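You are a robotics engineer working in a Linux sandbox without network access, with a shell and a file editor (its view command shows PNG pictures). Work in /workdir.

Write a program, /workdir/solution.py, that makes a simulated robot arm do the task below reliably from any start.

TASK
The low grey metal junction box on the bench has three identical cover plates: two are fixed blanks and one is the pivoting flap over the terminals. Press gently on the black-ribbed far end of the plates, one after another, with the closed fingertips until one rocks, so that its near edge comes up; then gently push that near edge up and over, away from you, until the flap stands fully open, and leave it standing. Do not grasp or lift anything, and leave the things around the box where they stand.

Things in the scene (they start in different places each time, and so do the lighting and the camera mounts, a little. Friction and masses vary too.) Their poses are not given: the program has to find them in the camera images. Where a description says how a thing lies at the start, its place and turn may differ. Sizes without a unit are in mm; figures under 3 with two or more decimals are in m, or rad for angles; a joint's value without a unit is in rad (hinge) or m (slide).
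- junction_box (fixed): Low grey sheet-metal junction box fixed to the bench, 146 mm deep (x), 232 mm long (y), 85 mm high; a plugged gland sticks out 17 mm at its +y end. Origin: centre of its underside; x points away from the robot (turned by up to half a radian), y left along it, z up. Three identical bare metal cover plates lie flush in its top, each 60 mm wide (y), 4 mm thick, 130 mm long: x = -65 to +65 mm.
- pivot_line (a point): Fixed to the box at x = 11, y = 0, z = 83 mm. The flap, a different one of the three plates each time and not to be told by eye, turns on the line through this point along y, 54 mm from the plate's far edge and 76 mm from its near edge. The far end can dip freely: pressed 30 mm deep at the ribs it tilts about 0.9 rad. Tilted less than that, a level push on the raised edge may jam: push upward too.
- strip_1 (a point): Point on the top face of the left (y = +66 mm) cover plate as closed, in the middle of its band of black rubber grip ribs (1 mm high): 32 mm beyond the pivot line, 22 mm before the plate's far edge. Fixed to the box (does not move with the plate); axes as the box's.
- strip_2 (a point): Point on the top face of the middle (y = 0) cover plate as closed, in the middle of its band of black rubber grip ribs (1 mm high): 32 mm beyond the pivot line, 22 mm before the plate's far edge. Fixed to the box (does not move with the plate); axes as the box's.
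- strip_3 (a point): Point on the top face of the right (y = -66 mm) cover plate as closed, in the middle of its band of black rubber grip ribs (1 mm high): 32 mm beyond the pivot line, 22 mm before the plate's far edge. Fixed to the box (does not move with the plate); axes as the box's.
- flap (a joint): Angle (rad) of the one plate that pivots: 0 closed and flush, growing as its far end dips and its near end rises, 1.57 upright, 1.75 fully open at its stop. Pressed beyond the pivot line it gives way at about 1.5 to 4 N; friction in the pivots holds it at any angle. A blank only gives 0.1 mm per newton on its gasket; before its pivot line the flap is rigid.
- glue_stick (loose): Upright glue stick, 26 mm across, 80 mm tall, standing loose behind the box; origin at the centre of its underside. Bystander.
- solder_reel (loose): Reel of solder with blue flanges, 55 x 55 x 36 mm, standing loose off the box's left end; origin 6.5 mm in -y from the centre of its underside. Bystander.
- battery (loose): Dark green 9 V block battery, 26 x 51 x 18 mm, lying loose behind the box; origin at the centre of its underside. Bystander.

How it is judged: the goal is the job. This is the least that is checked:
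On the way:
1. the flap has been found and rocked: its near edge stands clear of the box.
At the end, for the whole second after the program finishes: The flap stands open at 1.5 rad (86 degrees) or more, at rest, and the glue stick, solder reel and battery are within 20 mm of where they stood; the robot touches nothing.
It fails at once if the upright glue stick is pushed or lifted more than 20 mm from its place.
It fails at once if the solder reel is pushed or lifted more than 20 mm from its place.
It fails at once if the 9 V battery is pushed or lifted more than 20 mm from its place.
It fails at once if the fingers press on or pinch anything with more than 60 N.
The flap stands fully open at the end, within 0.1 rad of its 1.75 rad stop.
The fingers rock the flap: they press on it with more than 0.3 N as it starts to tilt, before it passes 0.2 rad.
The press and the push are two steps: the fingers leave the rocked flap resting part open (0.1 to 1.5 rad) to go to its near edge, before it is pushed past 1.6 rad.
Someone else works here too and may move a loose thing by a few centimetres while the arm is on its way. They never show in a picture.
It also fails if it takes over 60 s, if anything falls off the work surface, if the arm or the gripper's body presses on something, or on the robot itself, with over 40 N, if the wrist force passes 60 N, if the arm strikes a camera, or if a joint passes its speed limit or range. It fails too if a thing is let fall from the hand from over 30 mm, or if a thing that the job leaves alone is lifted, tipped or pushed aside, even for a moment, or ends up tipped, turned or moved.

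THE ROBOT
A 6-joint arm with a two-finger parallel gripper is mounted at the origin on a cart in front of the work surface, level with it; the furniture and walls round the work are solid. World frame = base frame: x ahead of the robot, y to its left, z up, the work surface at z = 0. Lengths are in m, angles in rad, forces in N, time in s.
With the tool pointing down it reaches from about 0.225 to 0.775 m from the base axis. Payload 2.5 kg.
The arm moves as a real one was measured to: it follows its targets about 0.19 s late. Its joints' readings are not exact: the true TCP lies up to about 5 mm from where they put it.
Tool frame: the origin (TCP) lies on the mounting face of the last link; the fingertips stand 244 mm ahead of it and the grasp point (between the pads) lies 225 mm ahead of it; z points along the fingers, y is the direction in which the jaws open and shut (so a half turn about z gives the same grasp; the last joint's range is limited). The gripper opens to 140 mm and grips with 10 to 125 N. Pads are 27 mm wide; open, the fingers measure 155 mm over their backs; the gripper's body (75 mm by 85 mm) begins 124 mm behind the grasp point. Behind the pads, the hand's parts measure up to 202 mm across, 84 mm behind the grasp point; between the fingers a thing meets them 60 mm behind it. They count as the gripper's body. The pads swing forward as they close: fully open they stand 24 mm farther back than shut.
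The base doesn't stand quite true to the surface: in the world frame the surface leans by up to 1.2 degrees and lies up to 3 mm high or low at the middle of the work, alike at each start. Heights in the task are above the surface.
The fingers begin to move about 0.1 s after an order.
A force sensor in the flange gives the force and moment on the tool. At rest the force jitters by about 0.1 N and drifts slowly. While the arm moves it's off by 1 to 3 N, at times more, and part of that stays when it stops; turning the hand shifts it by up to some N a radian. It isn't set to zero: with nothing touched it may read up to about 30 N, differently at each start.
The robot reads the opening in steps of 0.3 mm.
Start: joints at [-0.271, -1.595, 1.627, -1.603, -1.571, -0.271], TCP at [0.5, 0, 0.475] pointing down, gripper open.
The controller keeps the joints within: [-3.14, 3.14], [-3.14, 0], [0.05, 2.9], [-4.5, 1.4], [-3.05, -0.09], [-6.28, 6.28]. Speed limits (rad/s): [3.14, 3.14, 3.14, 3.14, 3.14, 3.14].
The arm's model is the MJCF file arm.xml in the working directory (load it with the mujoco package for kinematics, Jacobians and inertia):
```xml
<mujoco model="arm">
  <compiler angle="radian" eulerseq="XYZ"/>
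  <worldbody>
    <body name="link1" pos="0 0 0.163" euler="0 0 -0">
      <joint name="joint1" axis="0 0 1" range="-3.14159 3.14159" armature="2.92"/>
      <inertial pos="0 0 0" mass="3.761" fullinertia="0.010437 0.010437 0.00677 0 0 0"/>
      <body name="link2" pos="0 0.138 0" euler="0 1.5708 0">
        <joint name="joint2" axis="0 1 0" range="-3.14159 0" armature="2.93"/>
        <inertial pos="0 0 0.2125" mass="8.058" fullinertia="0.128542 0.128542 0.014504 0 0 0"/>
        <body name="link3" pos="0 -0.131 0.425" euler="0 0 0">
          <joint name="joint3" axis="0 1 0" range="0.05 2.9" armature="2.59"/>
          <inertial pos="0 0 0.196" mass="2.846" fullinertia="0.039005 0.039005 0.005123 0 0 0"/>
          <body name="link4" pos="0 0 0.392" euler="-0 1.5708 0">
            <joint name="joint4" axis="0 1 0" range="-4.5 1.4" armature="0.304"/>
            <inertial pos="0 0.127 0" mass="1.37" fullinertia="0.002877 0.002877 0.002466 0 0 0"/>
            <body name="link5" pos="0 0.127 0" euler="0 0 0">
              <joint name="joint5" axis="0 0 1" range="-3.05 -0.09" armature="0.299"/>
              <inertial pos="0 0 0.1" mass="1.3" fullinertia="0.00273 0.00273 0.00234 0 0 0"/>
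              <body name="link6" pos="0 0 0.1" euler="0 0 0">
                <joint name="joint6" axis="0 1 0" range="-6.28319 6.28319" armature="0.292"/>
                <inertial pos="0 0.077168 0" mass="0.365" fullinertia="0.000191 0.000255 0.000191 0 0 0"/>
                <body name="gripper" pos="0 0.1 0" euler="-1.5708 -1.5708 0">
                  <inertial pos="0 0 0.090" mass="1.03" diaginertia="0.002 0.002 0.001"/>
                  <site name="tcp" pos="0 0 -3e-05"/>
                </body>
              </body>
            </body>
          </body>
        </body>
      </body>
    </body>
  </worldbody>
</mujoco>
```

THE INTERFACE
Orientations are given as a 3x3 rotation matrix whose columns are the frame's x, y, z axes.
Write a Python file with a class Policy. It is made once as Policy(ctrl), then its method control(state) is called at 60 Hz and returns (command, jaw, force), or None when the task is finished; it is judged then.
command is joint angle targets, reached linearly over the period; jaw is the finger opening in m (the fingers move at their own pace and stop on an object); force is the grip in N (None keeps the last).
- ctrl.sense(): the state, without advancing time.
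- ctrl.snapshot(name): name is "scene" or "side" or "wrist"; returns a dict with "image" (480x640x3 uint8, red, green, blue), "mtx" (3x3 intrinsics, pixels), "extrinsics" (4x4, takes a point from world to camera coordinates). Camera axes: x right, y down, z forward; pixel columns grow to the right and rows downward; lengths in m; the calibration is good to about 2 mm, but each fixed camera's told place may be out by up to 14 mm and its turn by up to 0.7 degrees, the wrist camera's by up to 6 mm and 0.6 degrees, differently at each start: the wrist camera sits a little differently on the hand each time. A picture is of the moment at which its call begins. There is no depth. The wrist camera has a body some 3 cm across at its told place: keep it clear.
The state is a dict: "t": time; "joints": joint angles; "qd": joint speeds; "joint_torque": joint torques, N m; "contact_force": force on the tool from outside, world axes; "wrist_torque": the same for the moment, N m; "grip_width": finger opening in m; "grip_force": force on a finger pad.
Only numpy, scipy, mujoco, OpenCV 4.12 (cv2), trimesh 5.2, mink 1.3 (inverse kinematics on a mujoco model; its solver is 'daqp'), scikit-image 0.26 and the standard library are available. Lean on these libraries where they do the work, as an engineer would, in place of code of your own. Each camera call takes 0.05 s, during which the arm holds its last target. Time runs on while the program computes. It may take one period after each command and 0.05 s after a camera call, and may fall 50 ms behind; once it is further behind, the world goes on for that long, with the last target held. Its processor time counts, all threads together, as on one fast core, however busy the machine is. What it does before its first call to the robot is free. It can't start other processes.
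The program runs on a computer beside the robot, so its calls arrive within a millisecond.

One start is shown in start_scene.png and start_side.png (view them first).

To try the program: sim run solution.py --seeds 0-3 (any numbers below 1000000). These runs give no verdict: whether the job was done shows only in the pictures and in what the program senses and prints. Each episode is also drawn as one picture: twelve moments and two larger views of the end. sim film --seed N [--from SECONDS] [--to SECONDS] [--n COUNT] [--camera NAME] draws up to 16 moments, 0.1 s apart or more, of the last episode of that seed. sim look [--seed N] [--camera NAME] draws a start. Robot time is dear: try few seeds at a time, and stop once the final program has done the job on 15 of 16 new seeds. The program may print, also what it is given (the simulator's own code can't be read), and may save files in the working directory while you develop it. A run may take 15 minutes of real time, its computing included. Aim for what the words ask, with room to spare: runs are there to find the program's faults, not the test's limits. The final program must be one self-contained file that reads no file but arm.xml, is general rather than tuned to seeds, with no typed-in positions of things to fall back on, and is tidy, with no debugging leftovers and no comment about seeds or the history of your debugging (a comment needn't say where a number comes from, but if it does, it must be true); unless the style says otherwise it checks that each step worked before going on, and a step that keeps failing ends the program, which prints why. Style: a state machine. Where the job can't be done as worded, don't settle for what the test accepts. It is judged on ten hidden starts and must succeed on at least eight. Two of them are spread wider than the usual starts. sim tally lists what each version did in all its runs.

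View /workdir/start_scene.png

View /workdir/start_side.png

```bash
cd /workdir; ls -la; sim --help; sim run --help; sim look --help; sim film --help; nproc
```

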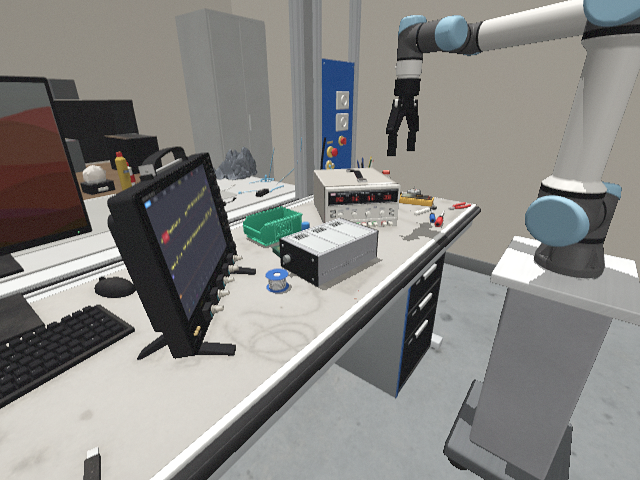

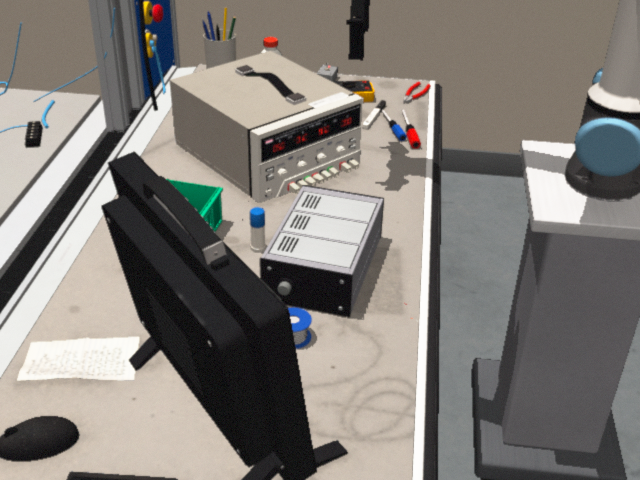

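```text
total 976
drwxr-xr-x  3 agent agent   4096 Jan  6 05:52 .
drwxr-xr-x 23 root  root    4096 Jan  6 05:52 ..
-rw-r--r--  1 agent agent   1909 Jan  1  1970 arm.xml
drwxr-xr-x  2 agent agent   4096 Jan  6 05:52 pics
-rw-r--r--  1 agent agent 488744 Jan  1  1970 start_scene.png
-rw-r--r--  1 agent agent 489033 Jan  1  1970 start_side.png
usage: sim [-h] {run,look,film,tally} ...

positional arguments:
  {run,look,film,tally}

options:
  -h, --help            show this help message and exit
usage: sim run [-h] [--seeds SEEDS] [--film] program

positional arguments:
  program

options:
  -h, --help     show this help message and exit
  --seeds SEEDS
  --film
usage: sim look [-h] [--seed SEED] [--camera CAMERA]

options:
  -h, --help       show this help message and exit
  --seed SEED
  --camera CAMERA
usage: sim film [-h] [--seed SEED] [--from START] [--to STOP] [--n N]
                [--camera CAMERA]

options:
  -h, --help       show this help message and exit
  --seed SEED
  --from START
  --to STOP
  --n N
  --camera CAMERA
4
```

```bash
cd /workdir; for s in 0 1 2 3; do sim look --seed $s --camera wrist; sim look --seed $s --camera side; sim look --seed $s --camera scene; done; ls pics
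```

```text
picture: /workdir/pics/look_1.png
picture: /workdir/pics/look_2.png
picture: /workdir/pics/look_3.png
picture: /workdir/pics/look_4.png
picture: /workdir/pics/look_5.png
picture: /workdir/pics/look_6.png
picture: /workdir/pics/look_7.png
picture: /workdir/pics/look_8.png
picture: /workdir/pics/look_9.png
picture: /workdir/pics/look_10.png
picture: /workdir/pics/look_11.png
picture: /workdir/pics/look_12.png
look_1.png
look_10.png
look_11.png
look_12.png
look_2.png
look_3.png
look_4.png
look_5.png
look_6.png
look_7.png
look_8.png
look_9.png
```

```bash
cd /workdir; python3 -c "
import cv2,numpy as np
ims=[cv2.imread(f'pics/look_{i}.png') for i in range(1,13)]
print(ims[0].shape)
cv2.imwrite('m.png',np.vstack([np.hstack(ims[i*3:i*3+3]) for i in range(4)]))"
```

View /workdir/m.png

```text
(480, 640, 3)
```

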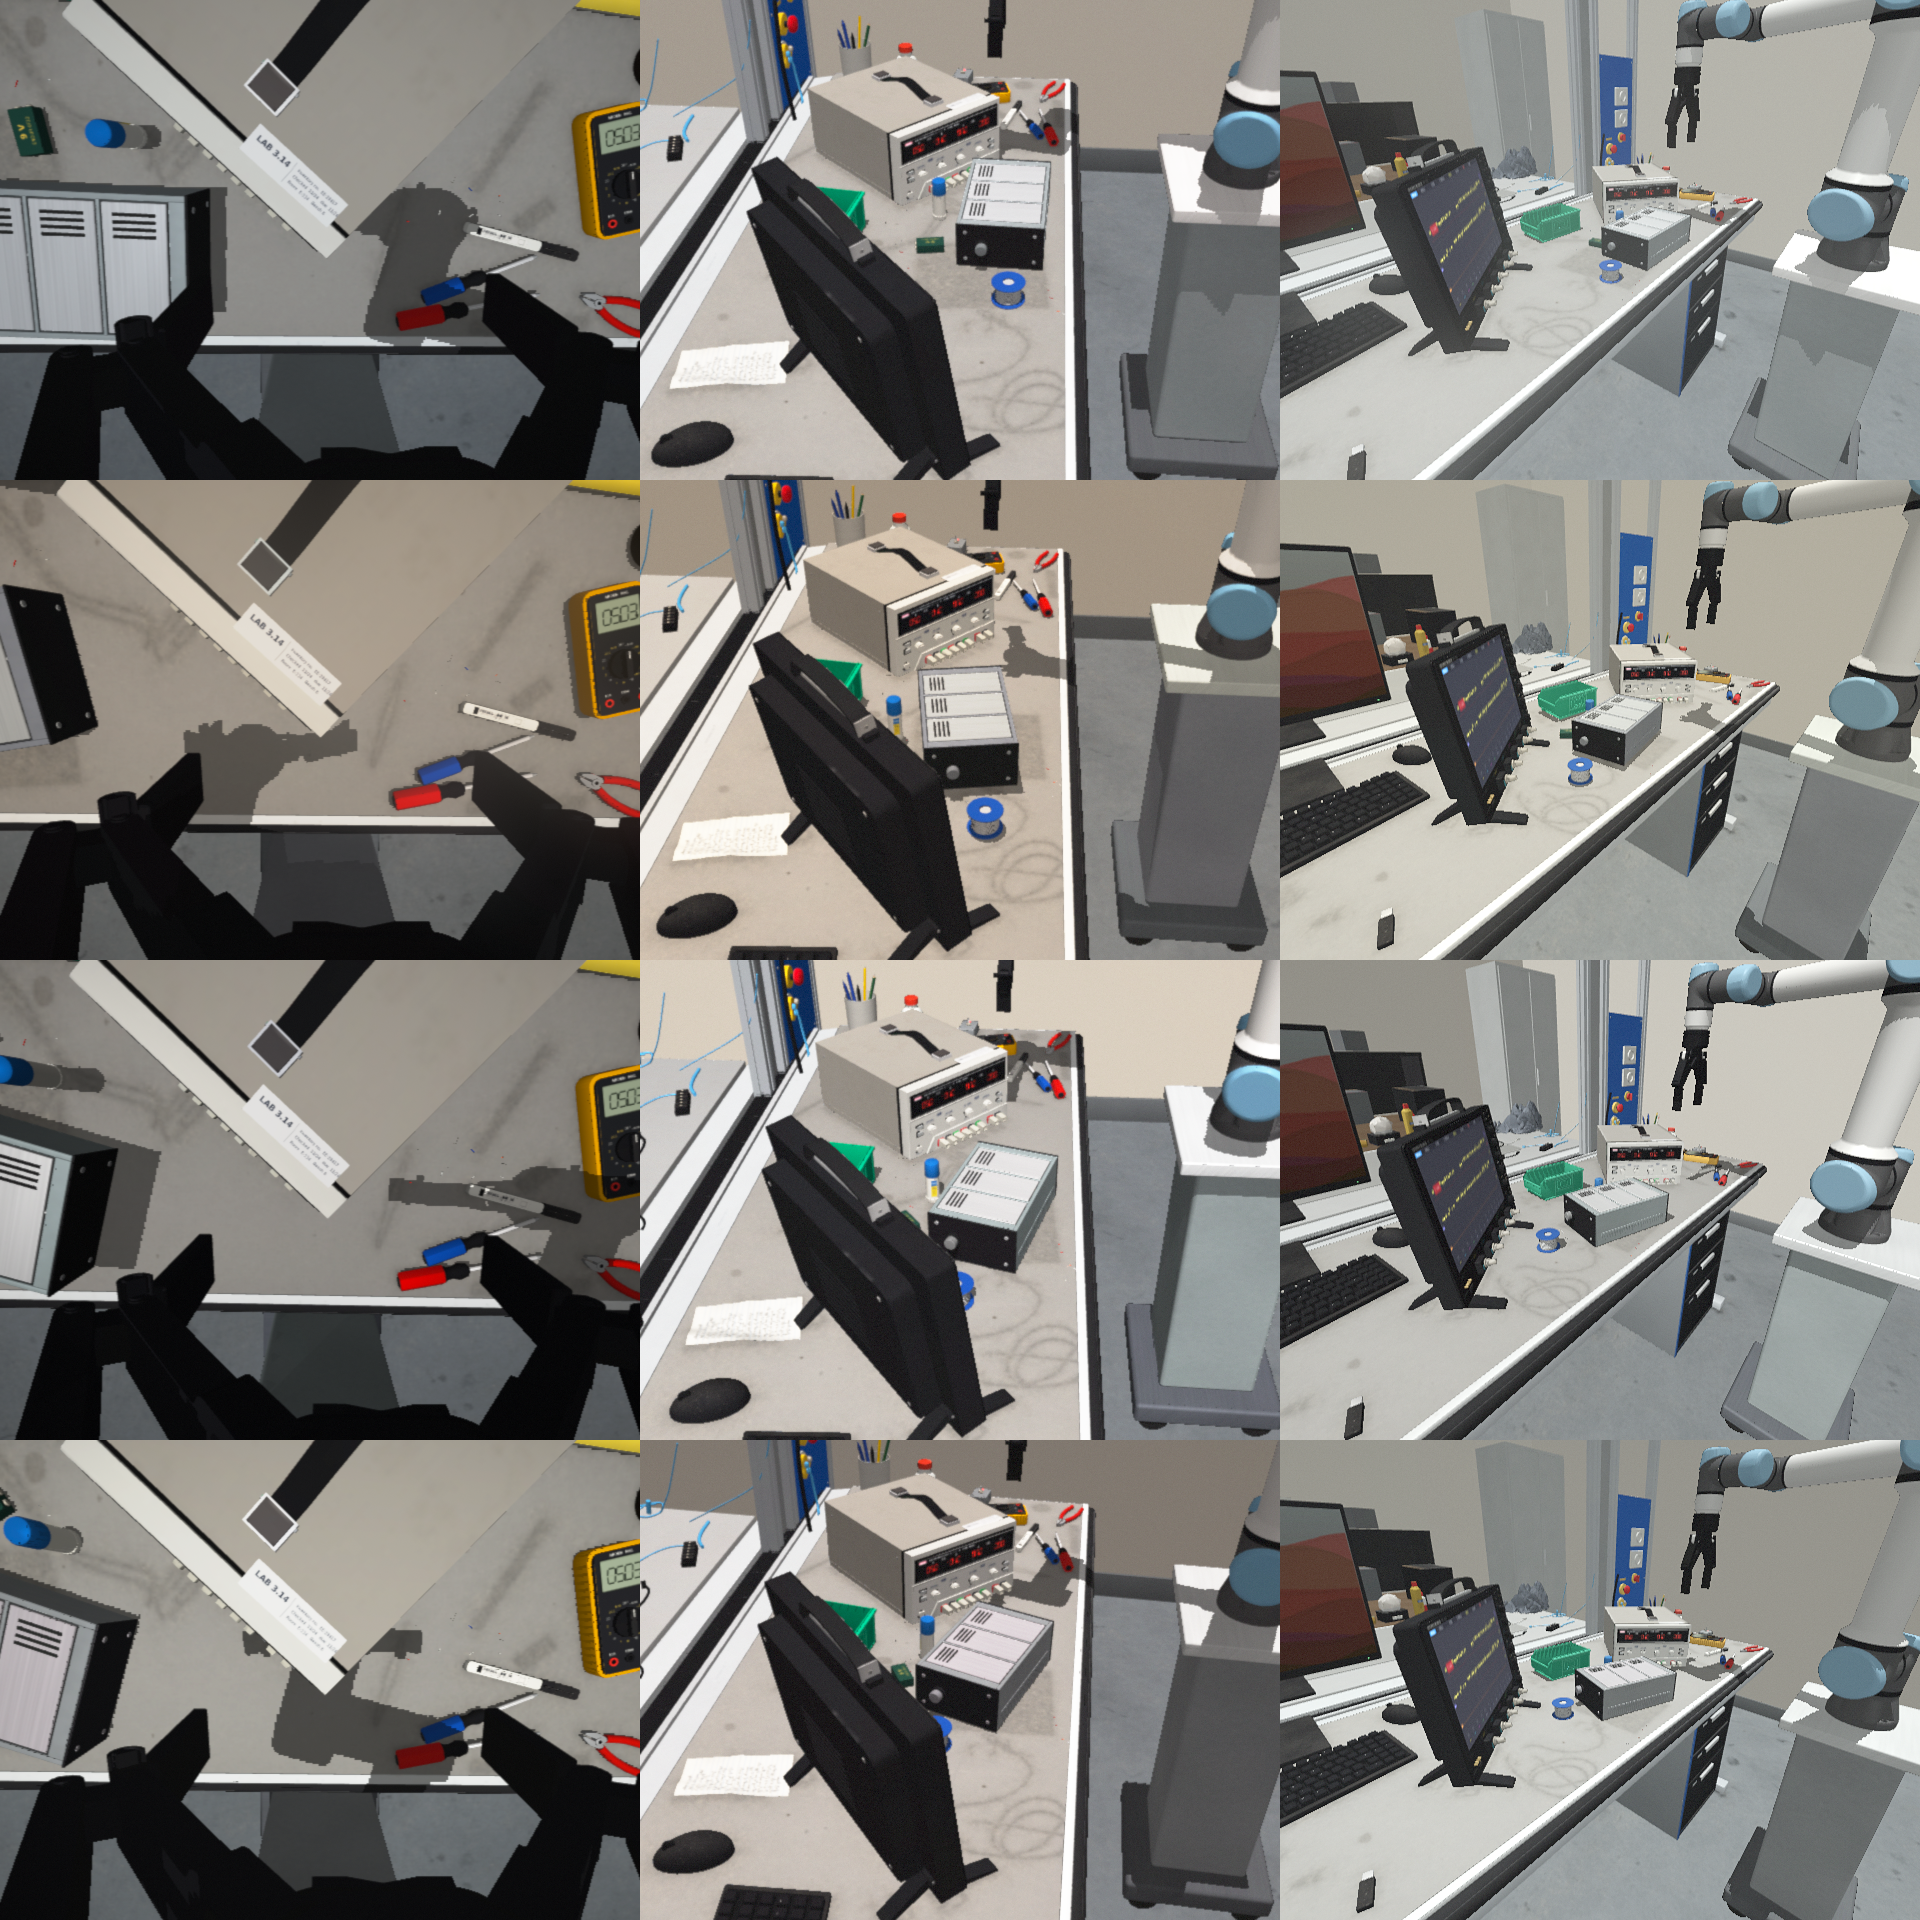

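```bash
cd /workdir; mkdir -p d; cat > p0.py <<'E'
import numpy as np, pickle, time
class Policy:
    def __init__(s,ctrl):
        s.c=ctrl
    def control(s,st):
        d={n:s.c.snapshot(n) for n in ('scene','side','wrist')}
        d['st']=st
        pickle.dump(d,open('d/s_%d.pkl'%(time.time()*1000),'wb'))
        np.set_printoptions(precision=4,suppress=True)
        for n in ('scene','side','wrist'): print(n,d[n]['mtx'],np.linalg.inv(d[n]['extrinsics']))
        print(st)
        return None
E
sim run p0.py --seeds 0-1; ls d
```

```text
seed 0: ran (1.45 s)
  peaks (forces smoothed over 0.04 s; joint_speed as a share of its limit): {'wrist_N': 0.02, 'joint_speed': 0.0}
  printed:
    scene [[326.501    0.     317.4698]
     [  0.     326.501  236.8456]
     [  0.       0.       1.    ]] [[-0.7834 -0.2445  0.5715  0.0313]
     [-0.6213  0.3366 -0.7076  0.997 ]
     [-0.0194 -0.9094 -0.4156  0.4193]
     [ 0.      0.      0.      1.    ]]
    side [[825.0893   0.     320.7454]
     [  0.     825.0893 237.2553]
     [  0.       0.       1.    ]] [[-0.9946 -0.0658  0.0806  0.4161]
     [-0.1038  0.5712 -0.8142  1.4987]
     [ 0.0075 -0.8182 -0.5749  0.8323]
     [ 0.      0.      0.      1.    ]]
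    wrist [[406.4078   0.     319.9454]
     [  0.     406.4078 238.5728]
     [  0.       0.       1.    ]] [[ 0.     -0.9762 -0.2168  0.5729]
     [-1.     -0.0001  0.0004  0.0128]
     [-0.0004  0.2168 -0.9762  0.4546]
     [ 0.      0.      0.      1.    ]]
    {'t': 0.0, 'joints': array([-0.2713, -1.5945,  1.6272, -1.6035, -1.5708, -0.2713]), 'qd': array([ 0.0005, -0.0005, -0.0013, -0.0003, -0.0009, -0.0001]), 'joint_torque': array([ -0.3468, -21.7703, -23.7387,  -2.7236,  -0.0159,   0.0203]), 'contact_force': array([  9.5055,  18.3322, -30.7104]), 'wrist_torque': array([ 0.3369, -0.2466, -0.0423]), 'grip_force': 0.0, 'grip_width': 0.14007}
seed 1: ran (1.45 s)
  peaks (forces smoothed over 0.04 s; joint_speed as a share of its limit): {'wrist_N': 0.02, 'joint_speed': 0.0}
  printed:
    scene [[326.501    0.     317.4698]
     [  0.     326.501  236.8456]
     [  0.       0.       1.    ]] [[-0.7514 -0.2733  0.6006  0.0509]
     [-0.6599  0.3157 -0.6818  1.0178]
     [-0.0033 -0.9086 -0.4176  0.4142]
     [ 0.      0.      0.      1.    ]]
    side [[825.0893   0.     320.7454]
     [  0.     825.0893 237.2553]
     [  0.       0.       1.    ]] [[-0.9964 -0.0572  0.0624  0.4342]
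     [-0.0841  0.5812 -0.8094  1.5026]
     [ 0.0101 -0.8118 -0.5839  0.8563]
     [ 0.      0.      0.      1.    ]]
    wrist [[406.4078   0.     319.9454]
     [  0.     406.4078 238.5728]
     [  0.       0.       1.    ]] [[ 0.     -0.9762 -0.2168  0.5729]
     [-1.     -0.0001  0.0004  0.0128]
     [-0.0004  0.2168 -0.9762  0.4546]
     [ 0.      0.      0.      1.    ]]
    {'t': 0.0, 'joints': array([-0.2713, -1.5945,  1.6272, -1.6035, -1.5708, -0.2713]), 'qd': array([-0.0003,  0.0001, -0.0011,  0.0002,  0.0014,  0.001 ]), 'joint_torque': array([ -0.3358, -21.8369, -23.7136,  -2.716 ,   0.0402,   0.0473]), 'contact_force': array([  2.7473, -17.432 ,  -7.9179]), 'wrist_torque': array([-0.0476,  0.117 , -0.2653]), 'grip_force': 0.0, 'grip_width': 0.14007}
2 run
s_1799214815254.pkl
s_1799214815520.pkl
```

```bash
cd /workdir; cat > r.py <<'E'
import cv2,numpy as np,pickle,glob
rows=[]
for f in sorted(glob.glob('d/s_*.pkl')):
    d=pickle.load(open(f,'rb')); r=[]
    for n in ('scene','side','wrist'):
        s=d[n]; P=s['mtx']@s['extrinsics'][:3]
        # px(u,v): x=0.85-v*.001 ,y=0.6-u*.001
        A=np.array([[0,-.001,.85],[-.001,0,.6],[0,0,.085],[0,0,1]])
        r.append(cv2.warpPerspective(s['image'][...,::-1],P@A,(640,600),flags=cv2.WARP_INVERSE_MAP|cv2.INTER_LINEAR))
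    rows.append(np.hstack(r))
cv2.imwrite('m.png',np.vstack(rows))
E
python3 r.py
```

View /workdir/m.png

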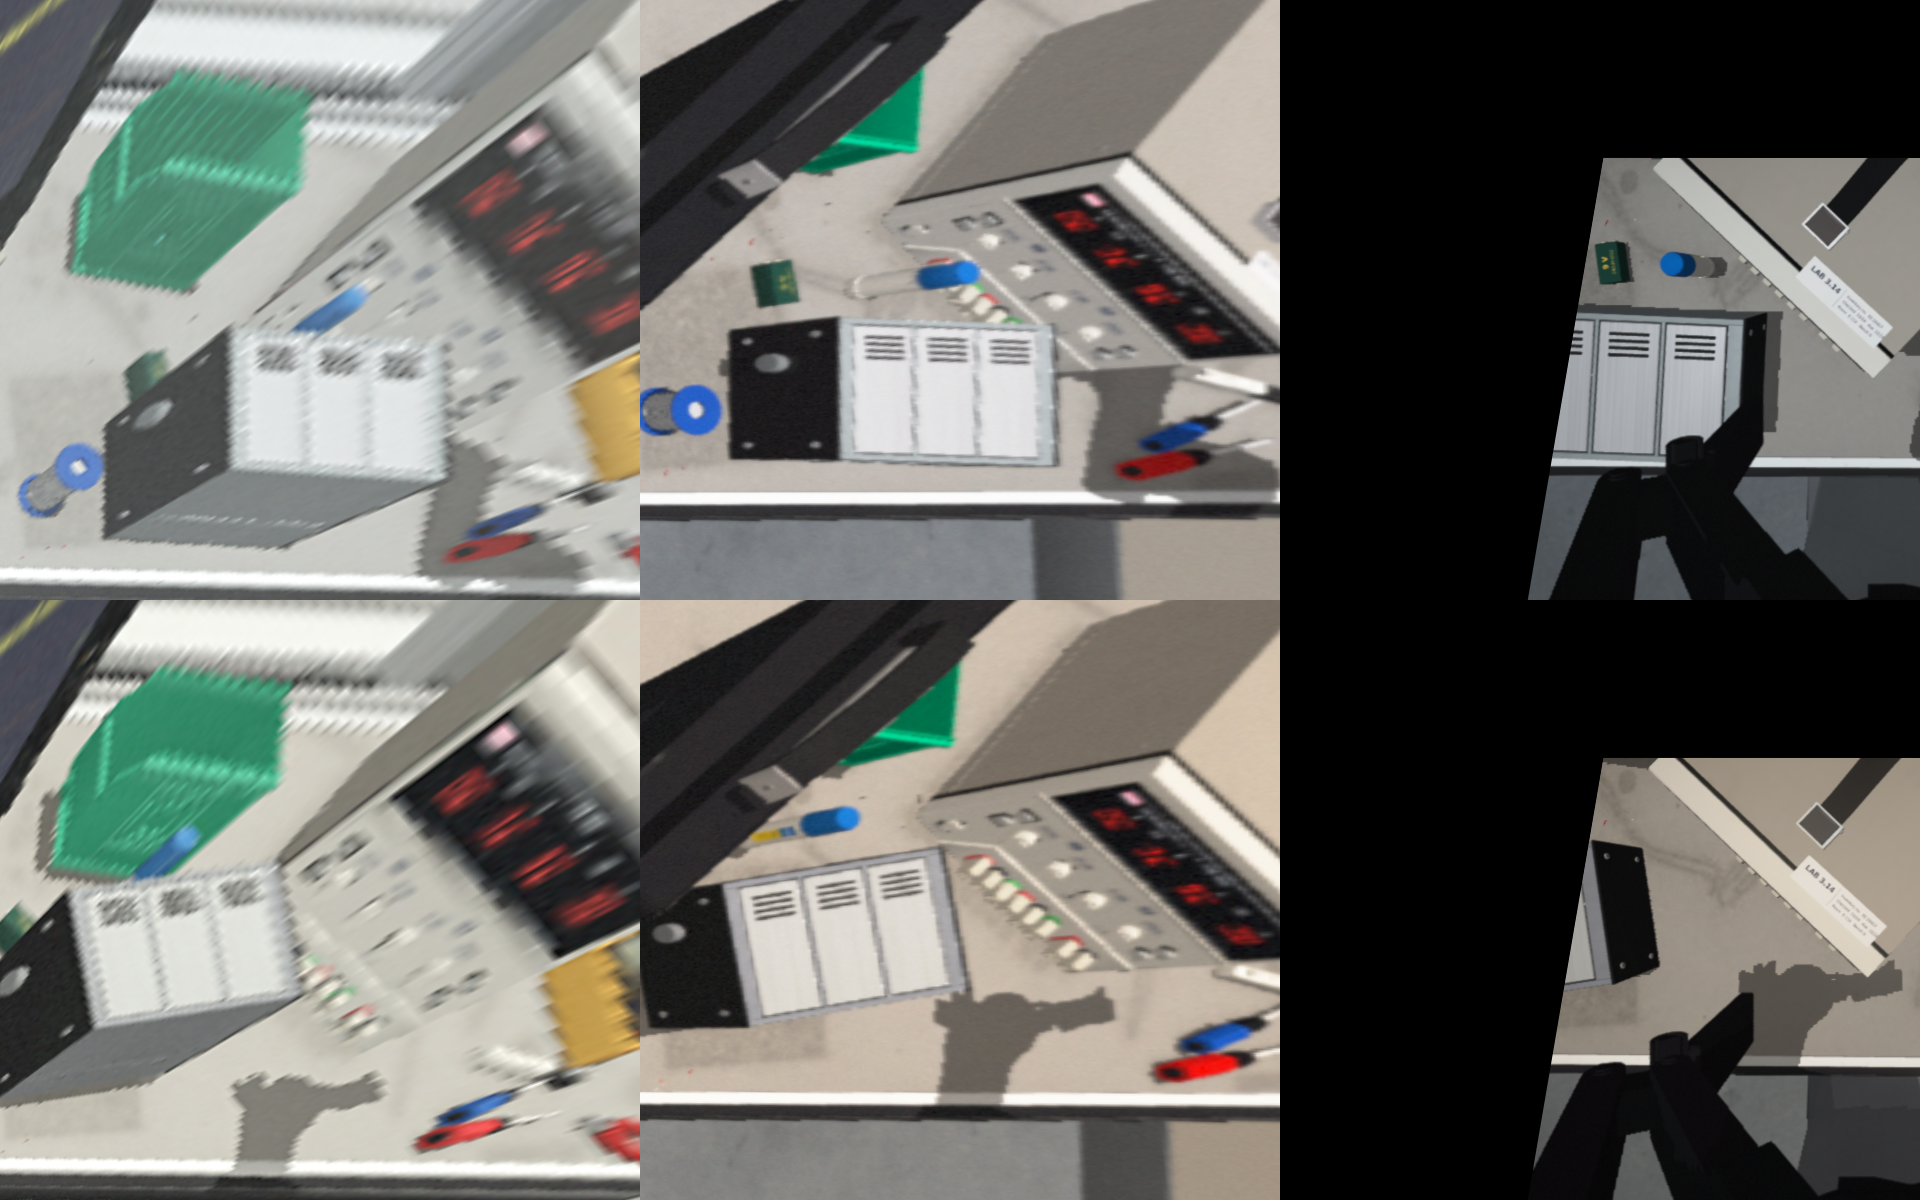

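```bash
cd /workdir; cat > base.py <<'E'
import numpy as np, cv2, mujoco, mink, pickle, time
from scipy.spatial.transform import Rotation, Slerp
DT=1/60; TIP=0.244; TOP=0.085
def rz(a): return Rotation.from_euler('z',a).as_matrix()
class Arm:
    def __init__(s):
        s.m=mujoco.MjModel.from_xml_path('arm.xml'); s.cfg=mink.Configuration(s.m)
        s.task=mink.FrameTask('tcp','site',1.,1.); s.lim=[mink.ConfigurationLimit(s.m)]
    def fk(s,q):
        s.cfg.update(q); T=s.cfg.get_transform_frame_to_world('tcp','site').as_matrix()
        return T[:3,3]+TIP*T[:3,2],T[:3,:3]
    def ik(s,q,p,R):
        s.cfg.update(q)
        s.task.set_target(mink.SE3.from_rotation_and_translation(mink.SO3.from_matrix(R),p-TIP*R[:,2]))
        for _ in range(3):
            s.cfg.integrate_inplace(mink.solve_ik(s.cfg,[s.task],1.,'daqp',1e-8,limits=s.lim),1.)
        return s.cfg.q.copy()
def template(res):
    k=4; r=res/k
    h,w=int(round(.146/res)),int(round(.216/res))
    x=((h*k-1)/2-np.arange(h*k))[:,None]*r; y=((w*k-1)/2-np.arange(w*k))[None]*r
    t=np.full((h*k,w*k),.65,np.float32)
    for c in (.066,0,-.066):
        t[(abs(x)<.0665)&(abs(y-c)<.0315)]=.4
        t[(abs(x)<.065)&(abs(y-c)<.03)]=.9
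        for xr in (-.0105,-.0035,.0035,.0105): t[(abs(x-.043-xr)<.0016)&(abs(y-c)<.021)]=.1
    return cv2.resize(t,(w,h),interpolation=cv2.INTER_AREA)
def coarse(s,res=.003):
    P=s['mtx']@s['extrinsics'][:3]; g=cv2.cvtColor(s['image'],cv2.COLOR_RGB2GRAY).astype(np.float32)
    t=cv2.GaussianBlur(template(res),(0,0),.8); best=(-1,)
    n=int(1.3/res)
    for yaw in np.arange(-.7,.71,.07):
        A=np.zeros((4,3)); A[:3]=rz(yaw)@np.array([[0,-res,n*res/2],[-res,0,n*res/2],[0,0,TOP]]); A[0,2]+=.5; A[3,2]=1
        im=cv2.GaussianBlur(cv2.warpPerspective(g,P@A,(n,n),flags=cv2.WARP_INVERSE_MAP|cv2.INTER_LINEAR),(0,0),.8)
        r=cv2.matchTemplate(im,t,cv2.TM_CCOEFF_NORMED); _,v,_,l=cv2.minMaxLoc(r)
        if v>best[0]: best=(v,(A@[l[0]+(t.shape[1]-1)/2,l[1]+(t.shape[0]-1)/2,1])[:3],yaw)
    return best
if __name__=='__main__':
    import glob
    for f in sorted(glob.glob('d/s_*.pkl')):
        d=pickle.load(open(f,'rb'))
        for n in ('scene','side'):
            t=time.time(); print(n,coarse(d[n]),time.time()-t)
    a=Arm(); print(a.fk(d['st']['joints']))
E
python3 base.py
```

```text
scene (1.0, array([-0.26083069, -0.05342202,  0.085     ]), np.float64(-0.7)) 0.0941014289855957
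side (1.0, array([-0.20262049, -0.08676228,  0.085     ]), np.float64(-0.7)) 0.09958338737487793
scene (1.0, array([-0.21989108, -0.08398259,  0.085     ]), np.float64(-0.7)) 0.08513069152832031
side (1.0, array([-0.23257787, -0.16035872,  0.085     ]), np.float64(-0.5599999999999998)) 0.08660006523132324
(array([5.00013349e-01, 8.60876130e-06, 2.31088144e-01]), array([[ 1.00000000e+00, -8.32681127e-06, -1.30746936e-06],
       [-8.32680430e-06, -1.00000000e+00,  5.33337876e-06],
       [-1.30751377e-06, -5.33336787e-06, -1.00000000e+00]]))
```

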